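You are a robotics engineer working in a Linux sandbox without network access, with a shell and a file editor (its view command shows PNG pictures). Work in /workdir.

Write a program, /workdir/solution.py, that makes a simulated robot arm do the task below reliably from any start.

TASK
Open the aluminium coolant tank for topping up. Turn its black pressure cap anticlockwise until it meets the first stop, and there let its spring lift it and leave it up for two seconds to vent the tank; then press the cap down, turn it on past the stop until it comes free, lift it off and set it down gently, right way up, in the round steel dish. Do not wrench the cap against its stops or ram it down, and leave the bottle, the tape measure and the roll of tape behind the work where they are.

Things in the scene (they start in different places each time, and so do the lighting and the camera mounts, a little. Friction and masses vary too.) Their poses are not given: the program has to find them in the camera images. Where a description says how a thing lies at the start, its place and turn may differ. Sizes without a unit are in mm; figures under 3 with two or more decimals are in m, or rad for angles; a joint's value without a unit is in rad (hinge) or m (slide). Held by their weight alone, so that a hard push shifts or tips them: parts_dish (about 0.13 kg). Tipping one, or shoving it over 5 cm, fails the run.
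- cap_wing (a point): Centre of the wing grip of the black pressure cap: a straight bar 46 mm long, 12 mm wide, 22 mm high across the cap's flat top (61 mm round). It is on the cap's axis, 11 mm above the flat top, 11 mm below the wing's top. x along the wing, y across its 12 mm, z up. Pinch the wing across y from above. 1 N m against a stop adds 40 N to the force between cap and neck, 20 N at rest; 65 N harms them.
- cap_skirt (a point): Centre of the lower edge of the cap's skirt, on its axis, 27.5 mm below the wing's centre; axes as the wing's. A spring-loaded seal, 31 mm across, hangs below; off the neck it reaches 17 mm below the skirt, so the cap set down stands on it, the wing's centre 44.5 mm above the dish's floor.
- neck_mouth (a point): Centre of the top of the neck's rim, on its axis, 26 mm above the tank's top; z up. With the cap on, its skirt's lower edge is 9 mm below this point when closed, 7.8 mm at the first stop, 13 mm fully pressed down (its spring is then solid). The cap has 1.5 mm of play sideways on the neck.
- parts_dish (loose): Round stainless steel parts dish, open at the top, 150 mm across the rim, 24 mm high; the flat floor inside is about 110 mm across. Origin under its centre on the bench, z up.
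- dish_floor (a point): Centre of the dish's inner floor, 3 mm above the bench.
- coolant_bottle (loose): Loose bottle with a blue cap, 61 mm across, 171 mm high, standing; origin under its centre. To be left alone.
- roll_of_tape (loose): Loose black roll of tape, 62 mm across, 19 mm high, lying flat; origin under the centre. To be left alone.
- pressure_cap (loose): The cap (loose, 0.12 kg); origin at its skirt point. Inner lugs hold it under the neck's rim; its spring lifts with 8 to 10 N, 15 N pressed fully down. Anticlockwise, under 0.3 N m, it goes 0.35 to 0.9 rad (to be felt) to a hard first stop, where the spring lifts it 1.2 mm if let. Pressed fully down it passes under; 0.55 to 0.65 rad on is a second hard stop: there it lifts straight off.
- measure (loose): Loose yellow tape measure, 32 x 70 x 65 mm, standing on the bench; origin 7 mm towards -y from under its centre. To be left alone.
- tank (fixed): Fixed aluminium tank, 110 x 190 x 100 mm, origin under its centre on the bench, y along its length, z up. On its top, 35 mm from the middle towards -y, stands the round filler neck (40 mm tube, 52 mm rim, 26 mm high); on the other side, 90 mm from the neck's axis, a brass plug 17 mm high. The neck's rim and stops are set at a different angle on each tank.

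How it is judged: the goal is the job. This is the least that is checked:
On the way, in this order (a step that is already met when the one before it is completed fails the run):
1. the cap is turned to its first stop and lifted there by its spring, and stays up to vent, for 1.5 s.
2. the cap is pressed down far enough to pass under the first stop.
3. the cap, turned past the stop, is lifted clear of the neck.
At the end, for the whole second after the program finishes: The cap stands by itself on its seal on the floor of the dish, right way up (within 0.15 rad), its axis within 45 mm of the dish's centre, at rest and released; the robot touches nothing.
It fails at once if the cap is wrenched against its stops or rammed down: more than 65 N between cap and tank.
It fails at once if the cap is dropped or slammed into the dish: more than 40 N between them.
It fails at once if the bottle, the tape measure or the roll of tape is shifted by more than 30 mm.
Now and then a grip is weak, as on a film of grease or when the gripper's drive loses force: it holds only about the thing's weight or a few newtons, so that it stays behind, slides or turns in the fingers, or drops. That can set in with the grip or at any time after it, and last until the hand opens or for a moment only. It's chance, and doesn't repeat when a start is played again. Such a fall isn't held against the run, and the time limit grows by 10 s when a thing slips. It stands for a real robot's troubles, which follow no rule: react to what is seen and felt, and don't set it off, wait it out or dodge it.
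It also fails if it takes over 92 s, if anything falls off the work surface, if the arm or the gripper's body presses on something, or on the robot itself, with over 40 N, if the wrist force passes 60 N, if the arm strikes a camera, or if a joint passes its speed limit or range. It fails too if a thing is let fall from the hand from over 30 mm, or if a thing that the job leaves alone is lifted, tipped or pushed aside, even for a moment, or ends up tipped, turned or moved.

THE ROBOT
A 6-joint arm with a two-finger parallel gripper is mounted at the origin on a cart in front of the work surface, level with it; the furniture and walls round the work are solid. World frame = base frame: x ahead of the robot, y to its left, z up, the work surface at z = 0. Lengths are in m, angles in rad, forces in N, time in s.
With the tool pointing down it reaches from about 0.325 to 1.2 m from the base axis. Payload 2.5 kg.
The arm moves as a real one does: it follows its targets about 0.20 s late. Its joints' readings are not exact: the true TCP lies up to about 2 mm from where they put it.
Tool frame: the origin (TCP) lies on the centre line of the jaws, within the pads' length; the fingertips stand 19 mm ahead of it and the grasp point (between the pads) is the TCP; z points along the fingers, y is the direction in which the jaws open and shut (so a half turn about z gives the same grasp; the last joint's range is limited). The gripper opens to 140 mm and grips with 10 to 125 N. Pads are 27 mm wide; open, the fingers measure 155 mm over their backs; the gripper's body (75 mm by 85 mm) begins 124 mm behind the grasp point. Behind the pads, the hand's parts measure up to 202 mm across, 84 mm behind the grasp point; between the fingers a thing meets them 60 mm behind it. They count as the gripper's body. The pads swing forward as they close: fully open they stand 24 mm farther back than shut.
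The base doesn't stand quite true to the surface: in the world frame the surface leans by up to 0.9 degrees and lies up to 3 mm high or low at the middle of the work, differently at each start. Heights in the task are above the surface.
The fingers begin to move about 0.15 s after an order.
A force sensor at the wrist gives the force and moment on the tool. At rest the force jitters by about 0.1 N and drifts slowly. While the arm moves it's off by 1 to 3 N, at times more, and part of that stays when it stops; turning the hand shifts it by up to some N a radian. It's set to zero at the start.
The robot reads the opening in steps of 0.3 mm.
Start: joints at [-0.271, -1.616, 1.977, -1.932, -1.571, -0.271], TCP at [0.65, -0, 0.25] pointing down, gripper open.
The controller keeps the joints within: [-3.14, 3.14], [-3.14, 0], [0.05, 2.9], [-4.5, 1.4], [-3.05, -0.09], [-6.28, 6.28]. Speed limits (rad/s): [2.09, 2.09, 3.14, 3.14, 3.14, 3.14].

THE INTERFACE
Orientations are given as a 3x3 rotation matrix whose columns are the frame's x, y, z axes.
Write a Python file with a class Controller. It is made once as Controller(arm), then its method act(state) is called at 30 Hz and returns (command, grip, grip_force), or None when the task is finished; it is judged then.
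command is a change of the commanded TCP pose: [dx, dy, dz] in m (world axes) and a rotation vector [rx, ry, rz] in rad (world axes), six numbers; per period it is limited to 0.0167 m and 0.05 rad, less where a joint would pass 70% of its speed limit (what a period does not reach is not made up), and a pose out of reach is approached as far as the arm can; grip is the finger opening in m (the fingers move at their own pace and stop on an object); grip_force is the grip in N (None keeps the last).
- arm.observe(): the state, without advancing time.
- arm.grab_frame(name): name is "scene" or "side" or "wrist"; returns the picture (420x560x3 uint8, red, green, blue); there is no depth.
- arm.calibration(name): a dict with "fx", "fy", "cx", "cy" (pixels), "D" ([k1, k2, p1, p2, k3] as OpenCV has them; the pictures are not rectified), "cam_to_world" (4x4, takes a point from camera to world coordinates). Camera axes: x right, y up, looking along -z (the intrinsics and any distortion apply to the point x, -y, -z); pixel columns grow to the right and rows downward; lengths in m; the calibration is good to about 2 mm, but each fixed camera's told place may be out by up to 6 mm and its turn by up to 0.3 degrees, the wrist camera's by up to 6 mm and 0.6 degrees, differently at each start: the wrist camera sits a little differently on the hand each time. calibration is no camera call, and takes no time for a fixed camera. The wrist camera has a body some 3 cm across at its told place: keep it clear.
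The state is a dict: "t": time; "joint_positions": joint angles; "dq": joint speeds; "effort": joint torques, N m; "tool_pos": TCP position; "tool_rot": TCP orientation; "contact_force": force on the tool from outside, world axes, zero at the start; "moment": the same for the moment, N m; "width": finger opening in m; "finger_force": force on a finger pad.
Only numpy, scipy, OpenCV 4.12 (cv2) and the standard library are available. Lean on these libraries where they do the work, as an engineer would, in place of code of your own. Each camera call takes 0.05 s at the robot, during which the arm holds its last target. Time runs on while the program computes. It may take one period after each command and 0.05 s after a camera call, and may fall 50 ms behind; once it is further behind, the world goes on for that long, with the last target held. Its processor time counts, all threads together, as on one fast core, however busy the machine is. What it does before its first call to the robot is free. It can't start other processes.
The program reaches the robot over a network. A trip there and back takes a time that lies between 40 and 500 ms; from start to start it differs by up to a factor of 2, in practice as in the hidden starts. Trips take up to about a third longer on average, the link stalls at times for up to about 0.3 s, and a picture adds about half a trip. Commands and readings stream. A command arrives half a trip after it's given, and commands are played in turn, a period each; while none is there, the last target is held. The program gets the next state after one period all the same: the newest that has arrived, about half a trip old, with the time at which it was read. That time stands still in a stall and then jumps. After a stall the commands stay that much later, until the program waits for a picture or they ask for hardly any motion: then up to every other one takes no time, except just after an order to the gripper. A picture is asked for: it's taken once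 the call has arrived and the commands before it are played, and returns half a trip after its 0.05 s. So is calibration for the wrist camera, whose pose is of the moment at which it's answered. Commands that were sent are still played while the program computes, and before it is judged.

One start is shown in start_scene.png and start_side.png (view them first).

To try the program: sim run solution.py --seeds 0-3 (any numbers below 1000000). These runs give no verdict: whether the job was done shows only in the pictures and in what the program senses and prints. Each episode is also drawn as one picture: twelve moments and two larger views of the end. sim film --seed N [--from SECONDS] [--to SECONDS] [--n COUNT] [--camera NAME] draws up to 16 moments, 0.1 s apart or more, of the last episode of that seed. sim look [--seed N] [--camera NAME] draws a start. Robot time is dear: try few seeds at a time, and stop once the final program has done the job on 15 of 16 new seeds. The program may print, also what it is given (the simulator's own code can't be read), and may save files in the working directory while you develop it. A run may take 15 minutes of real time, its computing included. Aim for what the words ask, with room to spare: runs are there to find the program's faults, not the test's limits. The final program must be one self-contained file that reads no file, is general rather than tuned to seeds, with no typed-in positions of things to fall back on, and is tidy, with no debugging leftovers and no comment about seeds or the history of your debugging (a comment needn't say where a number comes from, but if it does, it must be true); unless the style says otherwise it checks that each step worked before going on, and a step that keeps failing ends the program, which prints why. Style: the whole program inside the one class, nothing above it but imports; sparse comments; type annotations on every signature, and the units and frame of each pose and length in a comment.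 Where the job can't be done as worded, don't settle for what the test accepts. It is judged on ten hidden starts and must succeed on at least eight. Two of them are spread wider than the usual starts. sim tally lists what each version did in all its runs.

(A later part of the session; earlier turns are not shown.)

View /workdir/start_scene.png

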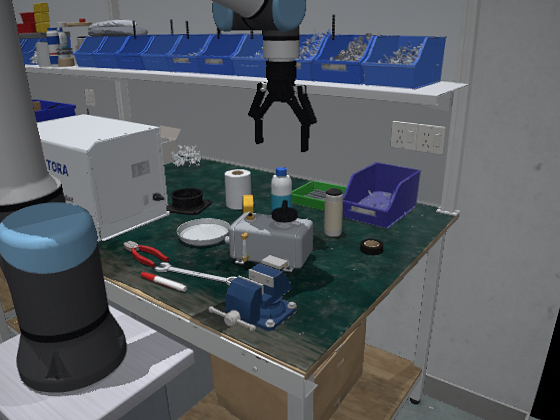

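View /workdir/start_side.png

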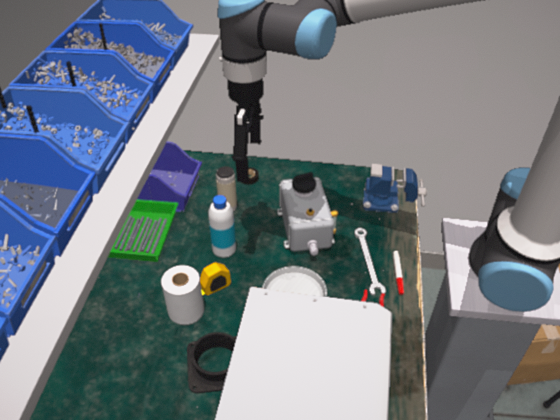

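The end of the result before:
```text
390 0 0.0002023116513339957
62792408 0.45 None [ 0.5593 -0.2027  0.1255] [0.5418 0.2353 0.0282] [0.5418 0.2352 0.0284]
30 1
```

```bash
cd /workdir; f(){ sim run solution.py --seeds $1 | grep -v -e drawn -e printed | sed 's/peaks (.*limit)://'; }; f 109; f 200-207
```

```text
seed 109: ran (55.58 s, 0.25 s of it while the program computed)
   {'wrist_N': 24.23, 'joint_speed': 0.51}
    Vented: the spring lifted the cap by 1.1 mm.
    The cap stands in the dish, 11 mm from its centre.
1 run
seed 200: ran (52.31 s, 0.35 s of it while the program computed)
   {'wrist_N': 24.51, 'joint_speed': 0.39}
    Vented: the spring lifted the cap by 1.1 mm.
    The cap stands in the dish, 4 mm from its centre.
seed 201: ran (58.23 s, 0.31 s of it while the program computed)
   {'wrist_N': 24.74, 'joint_speed': 0.36}
    Vented: the spring lifted the cap by 1.2 mm.
    The cap stands in the dish, 5 mm from its centre.
seed 202: ran (57.62 s, 0.3 s of it while the program computed)
   {'wrist_N': 23.69, 'joint_speed': 0.39}
    Vented: the spring lifted the cap by 1.2 mm.
    The cap stands in the dish, 5 mm from its centre.
seed 203: ran (55.73 s, 0.32 s of it while the program computed)
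   {'wrist_N': 24.49, 'joint_speed': 0.39}
    Vented: the spring lifted the cap by 1.1 mm.
    The cap stands in the dish, 7 mm from its centre.
seed 204: ran (56.35 s, 0.38 s of it while the program computed)
   {'wrist_N': 24.87, 'joint_speed': 0.39}
    Vented: the spring lifted the cap by 1.2 mm.
    The cap stands in the dish, 3 mm from its centre.
seed 205: ran (58.47 s, 0.24 s of it while the program computed)
   {'wrist_N': 25.29, 'joint_speed': 0.38}
    Vented: the spring lifted the cap by 1.2 mm.
    The cap stands in the dish, 5 mm from its centre.
seed 206: ran (57.36 s, 0.25 s of it while the program computed)
   {'wrist_N': 24.86, 'joint_speed': 0.39}
    Vented: the spring lifted the cap by 1.2 mm.
    The cap stands in the dish, 9 mm from its centre.
seed 207: ran (55.97 s, 0.29 s of it while the program computed)
   {'wrist_N': 25.5, 'joint_speed': 0.39}
    Vented: the spring lifted the cap by 1.3 mm.
    The cap stands in the dish, 6 mm from its centre.
8 run
```

```bash
cd /workdir; f(){ sim run solution.py --seeds $1 | grep -v -e drawn -e printed | sed 's/peaks (.*limit)://'; }; f 208-215; python3 - <<'E'
import cv2,glob,numpy as np
I=[cv2.resize(cv2.imread(sorted(glob.glob(f'pics/film_*_{s}.png'))[-1])[675:,:600],(480,360)) for s in range(200,216)]
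cv2.imwrite('m0.png',np.vstack([np.hstack(I[i:i+4]) for i in range(0,16,4)]))
E
sim tally; cat solution.py
```

View /workdir/m0.png

```text
seed 208: ran (54.66 s, 0.29 s of it while the program computed)
   {'wrist_N': 25.15, 'joint_speed': 0.39}
    Vented: the spring lifted the cap by 1.3 mm.
    The cap stands in the dish, 9 mm from its centre.
seed 209: ran (52.31 s, 0.27 s of it while the program computed)
   {'wrist_N': 24.3, 'joint_speed': 0.43}
    Vented: the spring lifted the cap by 1.2 mm.
    The cap stands in the dish, 7 mm from its centre.
seed 210: ran (55.0 s, 0.28 s of it while the program computed)
   {'wrist_N': 24.84, 'joint_speed': 0.52}
    Vented: the spring lifted the cap by 1.2 mm.
    The cap stands in the dish, 5 mm from its centre.
seed 211: ran (55.36 s, 0.26 s of it while the program computed)
   {'wrist_N': 24.09, 'joint_speed': 0.39}
    Vented: the spring lifted the cap by 1.2 mm.
    The cap stands in the dish, 8 mm from its centre.
seed 212: ran (54.38 s, 0.42 s of it while the program computed)
   {'wrist_N': 23.43, 'joint_speed': 0.48}
    Vented: the spring lifted the cap by 1.2 mm.
    The cap stands in the dish, 13 mm from its centre.
seed 213: ran (51.02 s, 0.24 s of it while the program computed)
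   {'wrist_N': 23.92, 'joint_speed': 0.55}
    Vented: the spring lifted the cap by 1.1 mm.
    The cap stands in the dish, 3 mm from its centre.
seed 214: ran (55.83 s, 0.28 s of it while the program computed)
   {'wrist_N': 23.94, 'joint_speed': 0.38}
    Vented: the spring lifted the cap by 1.2 mm.
    The cap stands in the dish, 10 mm from its centre.
seed 215: ran (53.72 s, 0.36 s of it while the program computed)
   {'wrist_N': 23.59, 'joint_speed': 0.39}
    Vented: the spring lifted the cap by 1.5 mm.
    The cap stands in the dish, 4 mm from its centre.
8 run
versions 1-2: 3 runs
version 3, core.py: 1 runs, on seeds 0; peak wrist force 30 N, highest fall 0 mm, largest shift of a thing to be left alone 0 mm
version 4, dev.py: 3 runs, on seeds 0-2; peak wrist force 23 N, highest fall 0 mm, largest shift of a thing to be left alone 0 mm
version 5, dev.py: 6 runs, on seeds 3-8; peak wrist force 26 N, highest fall 0 mm, largest shift of a thing to be left alone 0 mm
version 6, dev.py: 1 runs, on seeds 7; peak wrist force 24 N, highest fall 0 mm, largest shift of a thing to be left alone 0 mm
version 7, dev.py: 1 runs, on seeds 3; peak wrist force 24 N, highest fall 49 mm, largest shift of a thing to be left alone 0 mm
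version 8, dev.py: 1 runs, on seeds 7; peak wrist force 24 N, highest fall 0 mm, largest shift of a thing to be left alone 0 mm
version 9, dev.py: 1 runs, on seeds 3; peak wrist force 24 N, highest fall 112 mm, largest shift of a thing to be left alone 0 mm
version 10, dev.py: 1 runs, on seeds 7; peak wrist force 25 N, highest fall 0 mm, largest shift of a thing to be left alone 0 mm
version 11, dev.py: 1 runs, on seeds 3; peak wrist force 24 N, highest fall 0 mm, largest shift of a thing to be left alone 0 mm
version 12, solution.py: 16 runs, on seeds 100-115; peak wrist force 26 N, highest fall 0 mm, largest shift of a thing to be left alone 0 mm
version 13, dev.py: 1 runs, on seeds 109; peak wrist force 1 N, highest fall 0 mm, largest shift of a thing to be left alone 0 mm
version 14, solution.py as it stands: 17 runs, on seeds 109,200-215; peak wrist force 26 N, highest fall 0 mm, largest shift of a thing to be left alone 0 mm
from typing import Any, Generator, Iterator, NamedTuple, Optional

import cv2
import numpy as np
from scipy import ndimage
from scipy.optimize import least_squares


class Controller:
    """Vents the coolant tank, takes its pressure cap off and stands it in the dish.

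    Units are m, rad, N and s. Positions and forces are in the world frame unless noted.
    The tool always points down; a yaw is the angle of its x axis about world z.
    A cap position is the centre of the cap's flat top. Motions are generators that
    yield once per control period.
    """

    class Failure(Exception):
        """A step that cannot be completed."""

    class Shot(NamedTuple):
        image: np.ndarray
        matrix: np.ndarray  # intrinsics, pixels
        distortion: np.ndarray
        pose: np.ndarray  # camera to world, m

    DT = 1 / 30  # s
    TRIES = 3

    # Sizes of the parts, m.
    CAP_RADIUS = 0.0305
    SKIRT_HEIGHT = 0.0165
    WING_WIDTH = 0.012
    WING_HEIGHT = 0.022
    DISH_RADIUS = 0.075
    DISH_HEIGHT = 0.024
    DISH_FLOOR = 0.003
    PAD_WIDTH = 0.027
    FINGERTIP = 0.019  # ahead of the TCP, tool z

    # Height of the cap's top above the bench when closed, and above what it stands on, m.
    CLOSED_TOP = 0.1335
    STANDING_TOP = 0.0335

    HOVER_Z = 0.20  # TCP height from which the cap is viewed and at which it is carried, m
    # TCP offsets from the start pose for looking over the bench, world axes, m.
    SURVEY_OFFSETS = ((-0.16, 0.0, 0.09), (-0.13, -0.14, 0.09), (-0.13, 0.14, 0.09))
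    WIDE, AJAR = 0.14, 0.03  # finger openings, m

    GRIP_FORCE = 22.0  # N
    TOUCH_FORCE = 4.0  # N, less than the spring's preload
    PRESS_FORCES = (20.0, 24.0, 28.0)  # N, more than the fully pressed spring
    CRASH_FORCE = 42.0  # N
    STOP_TORQUE = 0.38  # N m, more than the cap's friction
    PEAK_TORQUE = 0.52  # N m
    TWIST_STIFFNESS = 16.0  # N m/rad, of the wing in the fingers

    def __init__(self, arm: Any) -> None:
        cv2.setNumThreads(1)
        self.arm = arm
        self.state = arm.observe()
        rotation = self.state["tool_rot"]
        self.home = np.array(self.state["tool_pos"], float)  # TCP at the start, world, m
        self.pos = self.home.copy()  # target TCP, world, m
        self.yaw = float(np.arctan2(rotation[1][0], rotation[0][0]))  # target yaw, world, rad
        self.sent = np.r_[self.pos, self.yaw]  # target as ordered so far, world, m and rad
        self.opening = self.WIDE  # m
        self.held_width = self.WING_WIDTH  # opening read on the gripped wing, m
        self.regrips = 0
        self.zero = np.zeros(4)  # offsets of the force (N) and of the moment about z (N m)
        self.steps = self.job()

    def act(self, state: dict) -> Optional[tuple[np.ndarray, float, float]]:
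        self.state = state
        try:
            if np.linalg.norm(self.force) > self.CRASH_FORCE:
                raise self.Failure("the hand has run into something")
            next(self.steps)
        except StopIteration:
            return None
        except self.Failure as failure:
            print(f"Giving up: {failure}")
            return None
        step = np.r_[self.pos, self.yaw] - self.sent
        step /= max(1.0, np.linalg.norm(step[:3]) / 0.016, abs(step[3]) / 0.048)
        self.sent += step
        return np.r_[step[:3], 0.0, 0.0, step[3]], self.opening, self.GRIP_FORCE

    # ---- The job ----

    def job(self) -> Iterator[None]:
        cap, dish, before = yield from self.survey()
        cap, wing = yield from self.aim(cap, before)
        cap[2] = self.CLOSED_TOP
        closed_z = yield from self.straddle(cap, wing)
        vented_z = yield from self.vent(closed_z)
        print(f"Vented: the spring lifted the cap by {1000 * (vented_z - closed_z):.1f} mm.")
        yield from self.unlock(vented_z)
        for attempt in range(self.TRIES):
            if (yield from self.lift()) and (yield from self.carry(dish)):
                yield from self.set_down()
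            cap, shot = yield from self.look_again(before)
            moved_dish = self.find_dish(shot)
            dish = dish if moved_dish is None else moved_dish
            off_centre = np.linalg.norm(cap[:2] - dish[:2])  # m
            if off_centre < 0.035 and cap[2] < 2 * self.STANDING_TOP:
                print(f"The cap stands in the dish, {1000 * off_centre:.0f} mm from its centre.")
                return
            if attempt + 1 < self.TRIES:
                print("The cap is not in the dish: picking it up again.")
                cap, wing = yield from self.aim(cap, shot)
                yield from self.straddle(cap, wing)
                yield from self.pinch()
        raise self.Failure("the cap keeps slipping out of the fingers")

    def survey(self) -> Generator[None, None, tuple]:
        """Returns the cap position, the centre of the dish's rim (world, m) and their picture."""
        for offset in self.SURVEY_OFFSETS:
            yield from self.move(self.home + offset)
            shot = self.shoot()
            cap, dish = self.find_closed_cap(shot), self.find_dish(shot)
            if cap is not None and dish is not None:
                return cap, dish, shot
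        raise self.Failure("the cap and the dish were not both found")

    def aim(self, cap: np.ndarray, overview: Shot) -> Generator[None, None, tuple]:
        """Returns the cap position and grasp yaw (world, m, rad) from views a quarter turn apart.

        The camera's mounting error turns with the hand, so it can be solved for and dropped.
        """
        evidence = self.wing_evidence(overview, cap)
        for attempt in range(self.TRIES):
            along = self.grasp_yaw(np.radians(evidence.argmax()) + attempt * np.pi / 6)
            rows, seen = [], []
            for yaw in (along + np.pi / 2, along):
                yield from self.move(np.r_[cap[:2], self.HOVER_Z], yaw)
                shot = self.shoot()
                fit = next(self.caps_around(shot, cap, 0.08), None)
                if fit is None:
                    break
                cos, sin = np.cos(yaw), np.sin(yaw)
                rows += [[1, 0, cos, -sin], [0, 1, sin, cos]]
                seen.append(fit)
                evidence += self.wing_evidence(shot, fit)
            if len(seen) == 2 and self.is_clear(evidence):
                seen = np.array(seen)
                axis = np.linalg.solve(rows, seen[:, :2].ravel())[:2]
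                wing = along + self.wrap(np.radians(evidence.argmax()) - along, np.pi)
                return np.r_[axis, seen[:, 2].mean()], wing
        raise self.Failure("the cap's centre and wing could not be made out")

    def straddle(self, cap: np.ndarray, wing: float) -> Generator[None, None, float]:
        """Lowers the fingers either side of the wing until their tips touch the cap's top.

        Takes the cap position and grasp yaw (world, m, rad); returns the TCP height there, m.
        """
        on_top = cap[2] + self.FINGERTIP  # TCP height with the fingertips on the cap, m
        for opening in (self.AJAR, 1.4 * self.AJAR):
            yield from self.move(np.r_[cap[:2], self.HOVER_Z], wing, settle=0.0)
            yield from self.open(opening)
            yield from self.move(np.r_[cap[:2], on_top + self.WING_HEIGHT + 0.008])
            self.tare()
            z = yield from self.touch(on_top + 0.008, 0.012)
            if z is None:
                z = yield from self.touch(on_top - 0.014, 0.005)
            if z is not None and z < on_top + 0.6 * self.WING_HEIGHT:
                return z
        raise self.Failure("the fingers did not land on the cap's top")

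    def vent(self, closed_z: float) -> Generator[None, None, float]:
        """Turns to the first stop and lets go; takes and returns TCP heights at the touch, m."""
        limit = self.yaw + 1.15
        for _ in range(self.TRIES):
            yield from self.pinch()
            while not (yield from self.turn_to_stop(limit)):
                yield from self.regrip()
            yield from self.open(self.AJAR)
            yield from self.move(np.r_[self.tcp[:2], closed_z + 0.0035], settle=2.0)
            self.tare()
            z = yield from self.touch(closed_z - 0.003, 0.003)
            if z is not None and z > closed_z + 0.0005:
                return z
        raise self.Failure("the spring did not lift the cap at the first stop")

    def unlock(self, vented_z: float) -> Iterator[None]:
        """Presses the cap from TCP height vented_z (m) and turns it on to the second stop."""
        first_stop = self.yaw
        yield from self.pinch()
        axis = self.tcp[:2]  # world, m
        for force in self.PRESS_FORCES:
            while not ((yield from self.press(vented_z - 0.0037, force))
                       and (yield from self.turn_to_stop(first_stop + 0.85))):
                yield from self.regrip()
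            if self.yaw > first_stop + 0.45:
                yield from self.move(np.r_[axis, vented_z - 0.002], settle=0.2)
                return
            yield from self.move(self.pos, self.yaw - 0.04)
        raise self.Failure("the cap does not pass under the first stop")

    def lift(self) -> Generator[None, None, bool]:
        """Draws the cap straight up; False if it slips out."""
        start_z = self.pos[2]  # TCP height, m
        snags = 0
        for _ in self.periods(15.0):
            if not self.holding:
                return False
            if self.grip_is_weak:
                yield from self.touch(start_z - 0.003, 0.008)
                yield from self.regrip()
            if self.tcp[2] > start_z + 0.02:
                return (yield from self.move_holding(np.r_[self.pos[:2], self.HOVER_Z], self.yaw))
            if self.force[2] < -10.0:
                snags += 1
                if snags > self.TRIES:
                    break
                yield from self.move(self.tcp - [0, 0, 0.002])
                yield from self.turn_to_stop(self.yaw + 0.3)
            self.pos[2] = min(self.pos[2] + 0.012 * self.DT, self.tcp[2] + 0.003)
            self.give_way()
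            yield
        raise self.Failure("the cap does not come free")

    def carry(self, dish: np.ndarray) -> Generator[None, None, bool]:
        """Takes the cap to just above the dish (world, m); False if it slips out."""
        above = self.DISH_FLOOR + self.STANDING_TOP + self.FINGERTIP + 0.028  # TCP height, m
        if not (yield from self.move_holding(np.r_[dish[:2], self.HOVER_Z], 0.0)):
            return False
        return (yield from self.move_holding(np.r_[dish[:2], above], 0.0))

    def set_down(self) -> Iterator[None]:
        yield from self.wait(0.5)
        self.tare()
        z = yield from self.touch(self.pos[2] - 0.04, 0.010)
        if z is None and self.holding:
            raise self.Failure("the dish's floor was not felt")
        yield from self.open(self.AJAR)

    def look_again(self, before: Shot) -> Generator[None, None, tuple]:
        """Backs off and returns the upright cap's position (world, m) and its picture."""
        left_at = self.tcp  # world, m
        yield from self.open(self.AJAR)
        yield from self.move(np.r_[self.pos[:2], self.HOVER_Z], settle=0.0)
        for offset in self.SURVEY_OFFSETS:
            yield from self.move(self.home + offset, 0.0, settle=0.0)
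            yield from self.open(self.WIDE)
            yield from self.wait(0.3)
            shot = self.shoot()
            cap = self.find_cap_near(shot, before, left_at)
            if cap is not None and self.is_clear(self.wing_evidence(shot, cap)):
                return cap, shot
        raise self.Failure("the cap is not seen standing upright")

    # ---- Contact moves ----
< truncated lines 300-312 >
...     break
            self.pos[2] = max(self.pos[2] - speed * self.DT, self.tcp[2] - lead)
            yield
        return None

    def pinch(self) -> Iterator[None]:
        """Lifts the fingertips just off the cap's top and grips the wing."""
        yield from self.move(self.tcp + [0, 0, 0.001], settle=0.2)
        for _ in range(self.TRIES):
            if (yield from self.close()):
                return
            yield from self.open(self.AJAR)
        raise self.Failure("the fingers do not grip the wing")

    def regrip(self) -> Iterator[None]:
        """Lets go of the seated cap, lines up with the wing again and takes a fresh grip."""
        self.regrips += 1
        if self.regrips > 2 * self.TRIES:
            raise self.Failure("the grip keeps failing")
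        print("The grip has gone weak: gripping again.")
        lag = np.clip((self.state["width"] - self.held_width) / self.PAD_WIDTH, 0.0, 0.2)  # rad
        start = self.tcp  # world, m
        yield from self.move(start, self.hand_yaw - lag, settle=0.2)
        yield from self.open(self.AJAR)
        yield from self.move(start + [0, 0, 0.012])
        self.tare()
        if (yield from self.touch(start[2] - 0.02, 0.006)) is None:
            raise self.Failure("the cap is no longer under the fingers")
        yield from self.pinch()

    def turn_to_stop(self, limit: float) -> Generator[None, None, bool]:
        """Turns anticlockwise to a stop before yaw limit (rad); False on a weak grip."""
        for _ in self.periods(25.0):
            if self.grip_is_weak:
                return False
            if self.torque > self.STOP_TORQUE:
                self.yaw = self.hand_yaw - 0.8 * self.torque / self.TWIST_STIFFNESS
                yield from self.wait(0.5)
                return True
            if self.yaw > limit:
                break
            # Capping the lead over the reading caps the torque, however late the reading is.
            lead = (self.PEAK_TORQUE - max(self.torque, 0.05)) / self.TWIST_STIFFNESS
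            self.yaw = min(self.yaw + 0.12 * self.DT, self.hand_yaw + lead)
            self.give_way()
            yield
        raise self.Failure("no stop was felt while turning the cap")

    def press(self, deep_z: float, force: float) -> Generator[None, None, bool]:
        """Presses until force (N) is met below TCP height deep_z (m); False on a weak grip."""
        for _ in self.periods(10.0):
            if self.grip_is_weak:
                return False
            if self.force[2] > force and self.tcp[2] < deep_z:
                return True
            if self.force[2] > force + 8.0:
                break
            speed = 0.0025 if self.tcp[2] > deep_z else 0.0012  # m/s
            self.pos[2] = max(self.pos[2] - speed * self.DT, self.tcp[2] - 0.005)
            self.give_way()
            yield
        raise self.Failure("the cap cannot be pressed fully down")

    def give_way(self) -> None:
        """Yields sideways to forces larger than the sensor's drift."""
        side = self.force[:2]
        side = side - np.clip(side, -1.5, 1.5)
        self.pos[:2] += np.clip(0.00015 * side, -0.002, 0.002) * self.DT

    # ---- Free moves and the gripper ----

    def periods(self, seconds: float) -> range:
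        return range(round(seconds / self.DT))

    def wait(self, seconds: float) -> Iterator[None]:
        for _ in self.periods(seconds):
            yield

    def move(self, pos: np.ndarray, yaw: Optional[float] = None, speed: float = 0.22,
             settle: float = 0.45) -> Iterator[None]:
        """Straight, smooth move to TCP pos (world, m) and yaw (rad) at a mean speed in m/s."""
        start, start_yaw = self.pos.copy(), self.yaw
        turn = 0.0 if yaw is None else yaw - start_yaw
        distance = np.linalg.norm(pos - start)
        seconds = max(distance / speed, abs(turn) / 0.8, np.sqrt(5 * distance), 0.15)
        for phase in np.linspace(0, np.pi, len(self.periods(seconds)) + 1)[1:]:
            share = (1 - np.cos(phase)) / 2
            self.pos, self.yaw = start + share * (pos - start), start_yaw + share * turn
            yield
        yield from self.wait(settle)

    def move_holding(self, pos: np.ndarray, yaw: float) -> Generator[None, None, bool]:
        """A gentle move to TCP pos (world, m) and yaw (rad), broken off if the cap is lost."""
        for _ in self.move(pos, yaw, speed=0.18, settle=0.0):
            yield
            if not self.holding:
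                return False
        return True

    def open(self, opening: float) -> Iterator[None]:
        """Sets the fingers to opening (m) and waits for them."""
        self.opening = opening
        for _ in self.periods(3.0):
            yield
            if abs(self.state["width"] - opening) < 0.002:
                return
        raise self.Failure("the fingers do not open")

    def close(self) -> Generator[None, None, bool]:
        """Closes the fingers; True if they hold the wing squarely and firmly."""
        self.opening = 0.0
        for _ in self.periods(1.2):
            yield
            if self.state["finger_force"] > self.GRIP_FORCE / 2:
                break
        yield from self.wait(0.3)
        self.held_width = self.state["width"]
        return abs(self.held_width - self.WING_WIDTH) < 0.003 and not self.grip_is_weak

    # ---- Readings ----

    @property
    def tcp(self) -> np.ndarray:
        """Measured TCP, world, m."""
        return np.array(self.state["tool_pos"], float)

    @property
    def hand_yaw(self) -> float:
        """Measured yaw, world, rad."""
        rotation = self.state["tool_rot"]
        yaw = np.arctan2(rotation[1][0], rotation[0][0])
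        return self.yaw + self.wrap(yaw - self.yaw, 2 * np.pi)

    @property
    def force(self) -> np.ndarray:
        return self.state["contact_force"] - self.zero[:3]

    @property
    def torque(self) -> float:
        """Resistance to turning anticlockwise, N m."""
        return self.zero[3] - self.state["moment"][2]

    @property
    def holding(self) -> bool:
        return self.state["width"] > self.WING_WIDTH / 2

    @property
    def grip_is_weak(self) -> bool:
        return (self.state["finger_force"] < 0.9 * self.GRIP_FORCE
                or self.state["width"] > self.held_width + 0.0015)

    def tare(self) -> None:
        self.zero = np.r_[self.state["contact_force"], self.state["moment"][2]]

    @staticmethod
    def wrap(angle: float, period: float) -> float:
        return (angle + period / 2) % period - period / 2

    def grasp_yaw(self, wing: float) -> float:
        """Of the two yaws (world, rad) that fit the wing, the one that leaves room to turn."""
        return self.wrap(wing + np.pi / 4, np.pi) - np.pi / 4

    # ---- Vision ----

    def shoot(self) -> Shot:
        image, cal = self.arm.grab_frame("wrist"), self.arm.calibration("wrist")
        matrix = np.array([[cal["fx"], 0, cal["cx"]], [0, cal["fy"], cal["cy"]], [0, 0, 1]])
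        return self.Shot(image.astype(np.float32), matrix, np.array(cal["D"], float),
                         np.array(cal["cam_to_world"], float))

    @staticmethod
    def plan_view(shot: Shot, centre: np.ndarray, half: float, pixel: float) -> np.ndarray:
        """Top view of the square centre +- half (world, m) at pixel m; columns x, rows y."""
        corner = centre - [half, half, 0] - shot.pose[:3, 3]
        to_world = np.column_stack([[pixel, 0, 0], [0, pixel, 0], corner])
        to_camera = np.diag([1, -1, -1]) @ shot.pose[:3, :3].T @ to_world
        size = 2 * round(half / pixel) + 1
        u, v = cv2.initUndistortRectifyMap(shot.matrix, shot.distortion, np.linalg.inv(to_camera),
                                           np.eye(3), (size, size), cv2.CV_32FC1)
        return cv2.remap(shot.image, u, v, cv2.INTER_LINEAR, borderMode=cv2.BORDER_REPLICATE)

    @staticmethod
    def whiteness(view: np.ndarray) -> np.ndarray:
        """High on bare metal, low on the black cap and on the green bench."""
        return np.log(view.min(axis=2) + 10)

    @staticmethod
    def unlike_cap(view: np.ndarray) -> np.ndarray:
        """Low on the black cap, high on bare metal and on the green bench."""
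        red, green = view[..., 0], view[..., 1]
        greenness = (green - red) / (green + red + 10)
        return np.maximum(np.log(view.max(axis=2) + 10), 3.9 + 4 * greenness)

    @staticmethod
    def discs(feature: np.ndarray, centre: np.ndarray, pixel: float, radius: float) -> list:
        """Places (world, m) in a plan view where a disc of radius (m) stands out, best first."""
        reach = int((radius + 0.014) / pixel)
        rho = np.hypot(*np.mgrid[-reach:reach + 1, -reach:reach + 1]) * pixel
        inside, ring = rho < radius - 0.002, (rho > radius + 0.003) & (rho < radius + 0.014)
        score = cv2.filter2D(feature, -1, inside / inside.sum() - ring / ring.sum())
        peaks = np.argwhere((score == ndimage.maximum_filter(score, reach)) & (score > 0.15))
        peaks = peaks[np.argsort(-score[tuple(peaks.T)])][:6]
        return [centre + np.r_[(peak[::-1] - len(score) // 2) * pixel, 0] for peak in peaks]

    def fit_cylinder(self, shot: Shot, guess: np.ndarray, radius: float, depth: float,
                     bright: bool) -> tuple[np.ndarray, float]:
        """Fits the outline of an upright cylinder of radius and depth (m).

        Returns the centre of its top (world, m) and the share of the outline that fits.
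        """
        eye, top = shot.pose[:3, 3], guess.copy()
        pixel, rays = radius / 60, 120
        angles = np.arange(rays) * 2 * np.pi / rays

        def miss(circle: np.ndarray, edge: np.ndarray, shrink: float) -> np.ndarray:
            base = eye[:2] + shrink * (circle[:2] - eye[:2])
            return np.minimum(np.linalg.norm(edge - circle[:2], axis=1) - circle[2],
                              np.linalg.norm(edge - base, axis=1) - shrink * circle[2])

        for span in (20, 12):
            view = self.plan_view(shot, top, 90 * pixel, pixel)
            level = np.exp(self.whiteness(view) if bright else self.unlike_cap(view))
            polar = cv2.warpPolar(cv2.GaussianBlur(level, (0, 0), 1), (90, rays), (90, 90), 90,
                                  cv2.INTER_LINEAR)[:, 60 - span:68 + span]
            rise = np.gradient(polar, axis=1) * (-1 if bright else 1)
            # Relative contrast tells the outline from shadows; absolute contrast places it truly.
            rough = (rise / polar).argmax(axis=1)
            near = np.abs(np.arange(polar.shape[1]) - rough[:, None]) <= 3
            reach = (60 - span + (rise * near).argmax(axis=1)) * pixel
            edge = top[:2] + reach[:, None] * np.c_[np.cos(angles), np.sin(angles)]
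            shrink = (eye[2] - top[2]) / (eye[2] - top[2] + depth)
            fit = least_squares(miss, np.r_[top[:2], radius], args=(edge, shrink), loss="cauchy",
                                f_scale=pixel, x_scale=pixel, max_nfev=25)
            scale = np.clip(radius / fit.x[2], 0.8, 1.25)  # apparent size gives the distance
            top = eye + scale * (np.r_[fit.x[:2], top[2]] - eye)
        return top, float(np.mean(np.abs(fit.fun) < 2 * pixel))

    def fit_cap(self, shot: Shot, guess: np.ndarray) -> Optional[np.ndarray]:
        """The upright cap's position near guess (world, m), if it is there."""
        cap, share = self.fit_cylinder(shot, guess, self.CAP_RADIUS, self.SKIRT_HEIGHT, False)
        return cap if share > 0.65 and abs(cap[2] - guess[2]) < 0.03 else None

    def caps_around(self, shot: Shot, centre: np.ndarray, half: float) -> Iterator[np.ndarray]:
        """Positions of cap-like discs in the square centre +- half (world, m), best first."""
        dark = -self.unlike_cap(self.plan_view(shot, centre, half, 0.002))
        for guess in self.discs(dark, centre, 0.002, self.CAP_RADIUS)[:3]:
            cap = self.fit_cap(shot, guess)
            if cap is not None:
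                yield cap

    def find_closed_cap(self, shot: Shot) -> Optional[np.ndarray]:
        """The black disc on bare metal at the neck's height (world, m)."""
        centre = np.r_[shot.pose[:2, 3], self.CLOSED_TOP]
        dark = -self.whiteness(self.plan_view(shot, centre, 0.4, 0.002))
        for guess in self.discs(dark, centre, 0.002, self.CAP_RADIUS)[:2]:
            cap = self.fit_cap(shot, guess)
            if cap is not None:
                return cap
        return None

    def find_dish(self, shot: Shot) -> Optional[np.ndarray]:
        """Centre of the dish's rim (world, m), if it is in view."""
        centre = np.r_[shot.pose[:2, 3], self.DISH_HEIGHT]
        white = self.whiteness(self.plan_view(shot, centre, 0.48, 0.004))
        best, best_share = None, 0.55
        for guess in self.discs(white, centre, 0.004, self.DISH_RADIUS):
            rim, share = self.fit_cylinder(shot, guess, self.DISH_RADIUS, 0.0, True)
            if share > best_share and abs(rim[2] - self.DISH_HEIGHT) < 0.03:
                best, best_share = rim, share
        return best

    def find_cap_near(self, shot: Shot, before: Shot, place: np.ndarray) -> Optional[np.ndarray]:
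        """The cap standing near place (world, m), not counting round things that were there."""
        found = []
        for height in (self.CLOSED_TOP, self.STANDING_TOP):
            for cap in self.caps_around(shot, np.r_[place[:2], height], 0.16):
                now, then = (self.unlike_cap(self.plan_view(s, cap, 0.02, 0.002)).mean()
                             for s in (shot, before))
                distance = np.linalg.norm(cap[:2] - place[:2])
                if then - now > 0.25 or distance < 0.04:
                    found.append((distance, tuple(cap)))
        return np.array(min(found)[1]) if found else None

    def wing_evidence(self, shot: Shot, cap: np.ndarray) -> np.ndarray:
        """Strength of long straight edges on the cap (world, m) for each degree of world yaw."""
        view = self.plan_view(shot, cap + [0, 0, self.WING_HEIGHT / 2], 0.03, 0.0005).mean(axis=2)
        y, x = np.mgrid[-60:61, -60:61] / 2  # mm from the cap's axis, world axes
        inside = np.hypot(x, y) < 22
        x, y = x[inside], y[inside]
        slope = np.array([ndimage.gaussian_filter(view, 1.5, order=order)[inside]
                          for order in ((0, 1), (1, 0))])
        dx, dy = slope / (np.hypot(*slope) + 0.3)  # faint edges count as much as shadows
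        evidence = np.zeros(180)
        for degree in range(180):
            cos, sin = np.cos(np.radians(degree)), np.sin(np.radians(degree))
            lines, _ = np.histogram(y * cos - x * sin, 28, (-14, 14), weights=dy * cos - dx * sin)
            evidence[degree] = np.sum(lines ** 4)
        return evidence

    @staticmethod
    def is_clear(evidence: np.ndarray) -> bool:
        """Whether one wing direction stands out from all others."""
        return evidence.max() > 2 * np.roll(evidence, -evidence.argmax())[16:-15].max()
```

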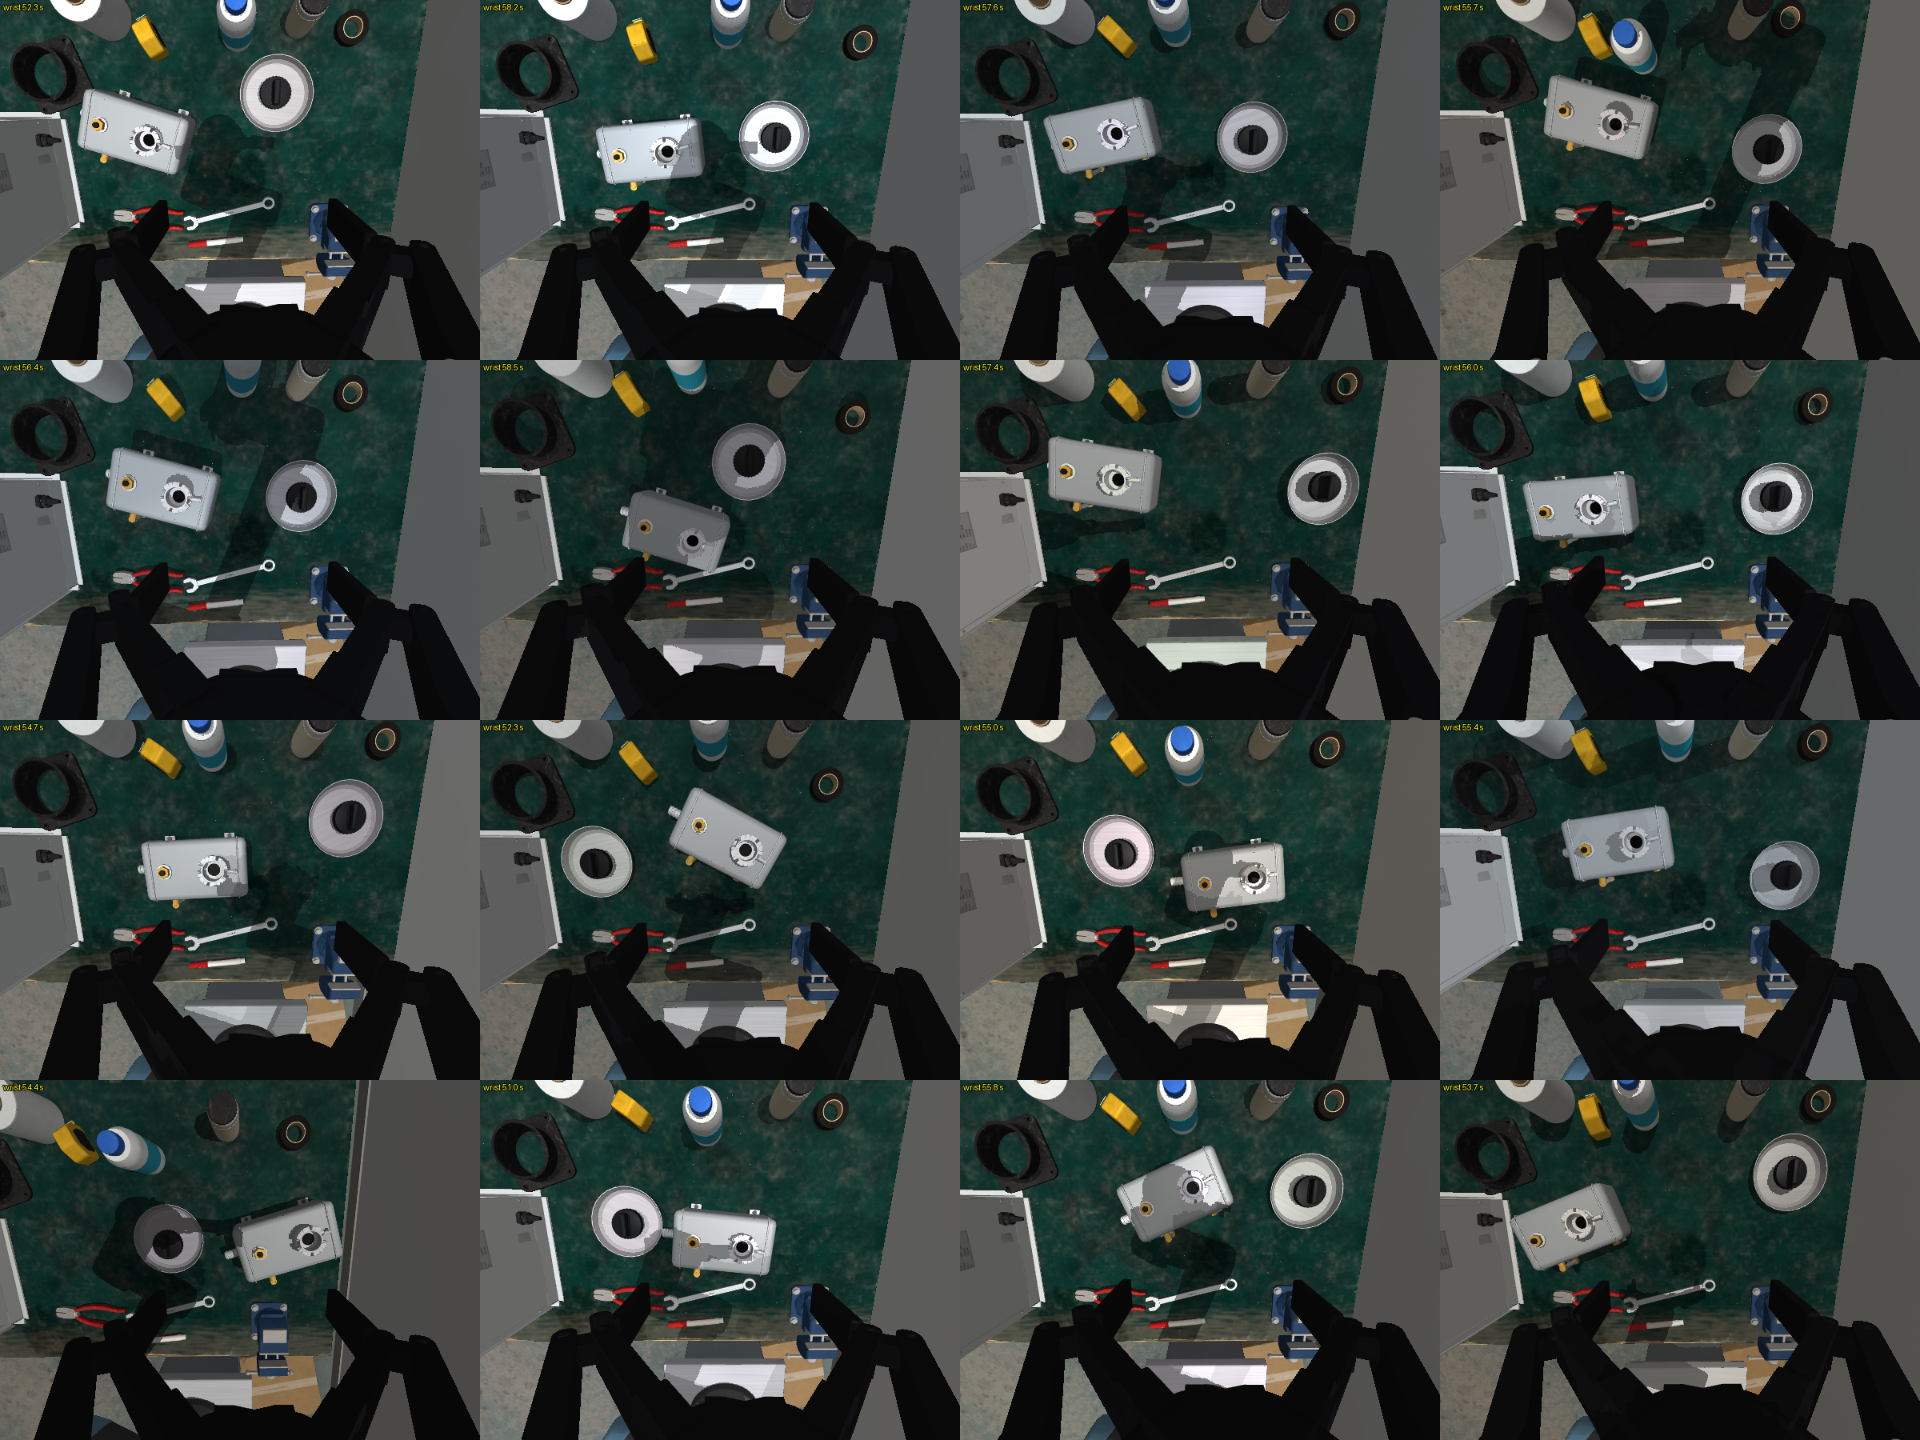

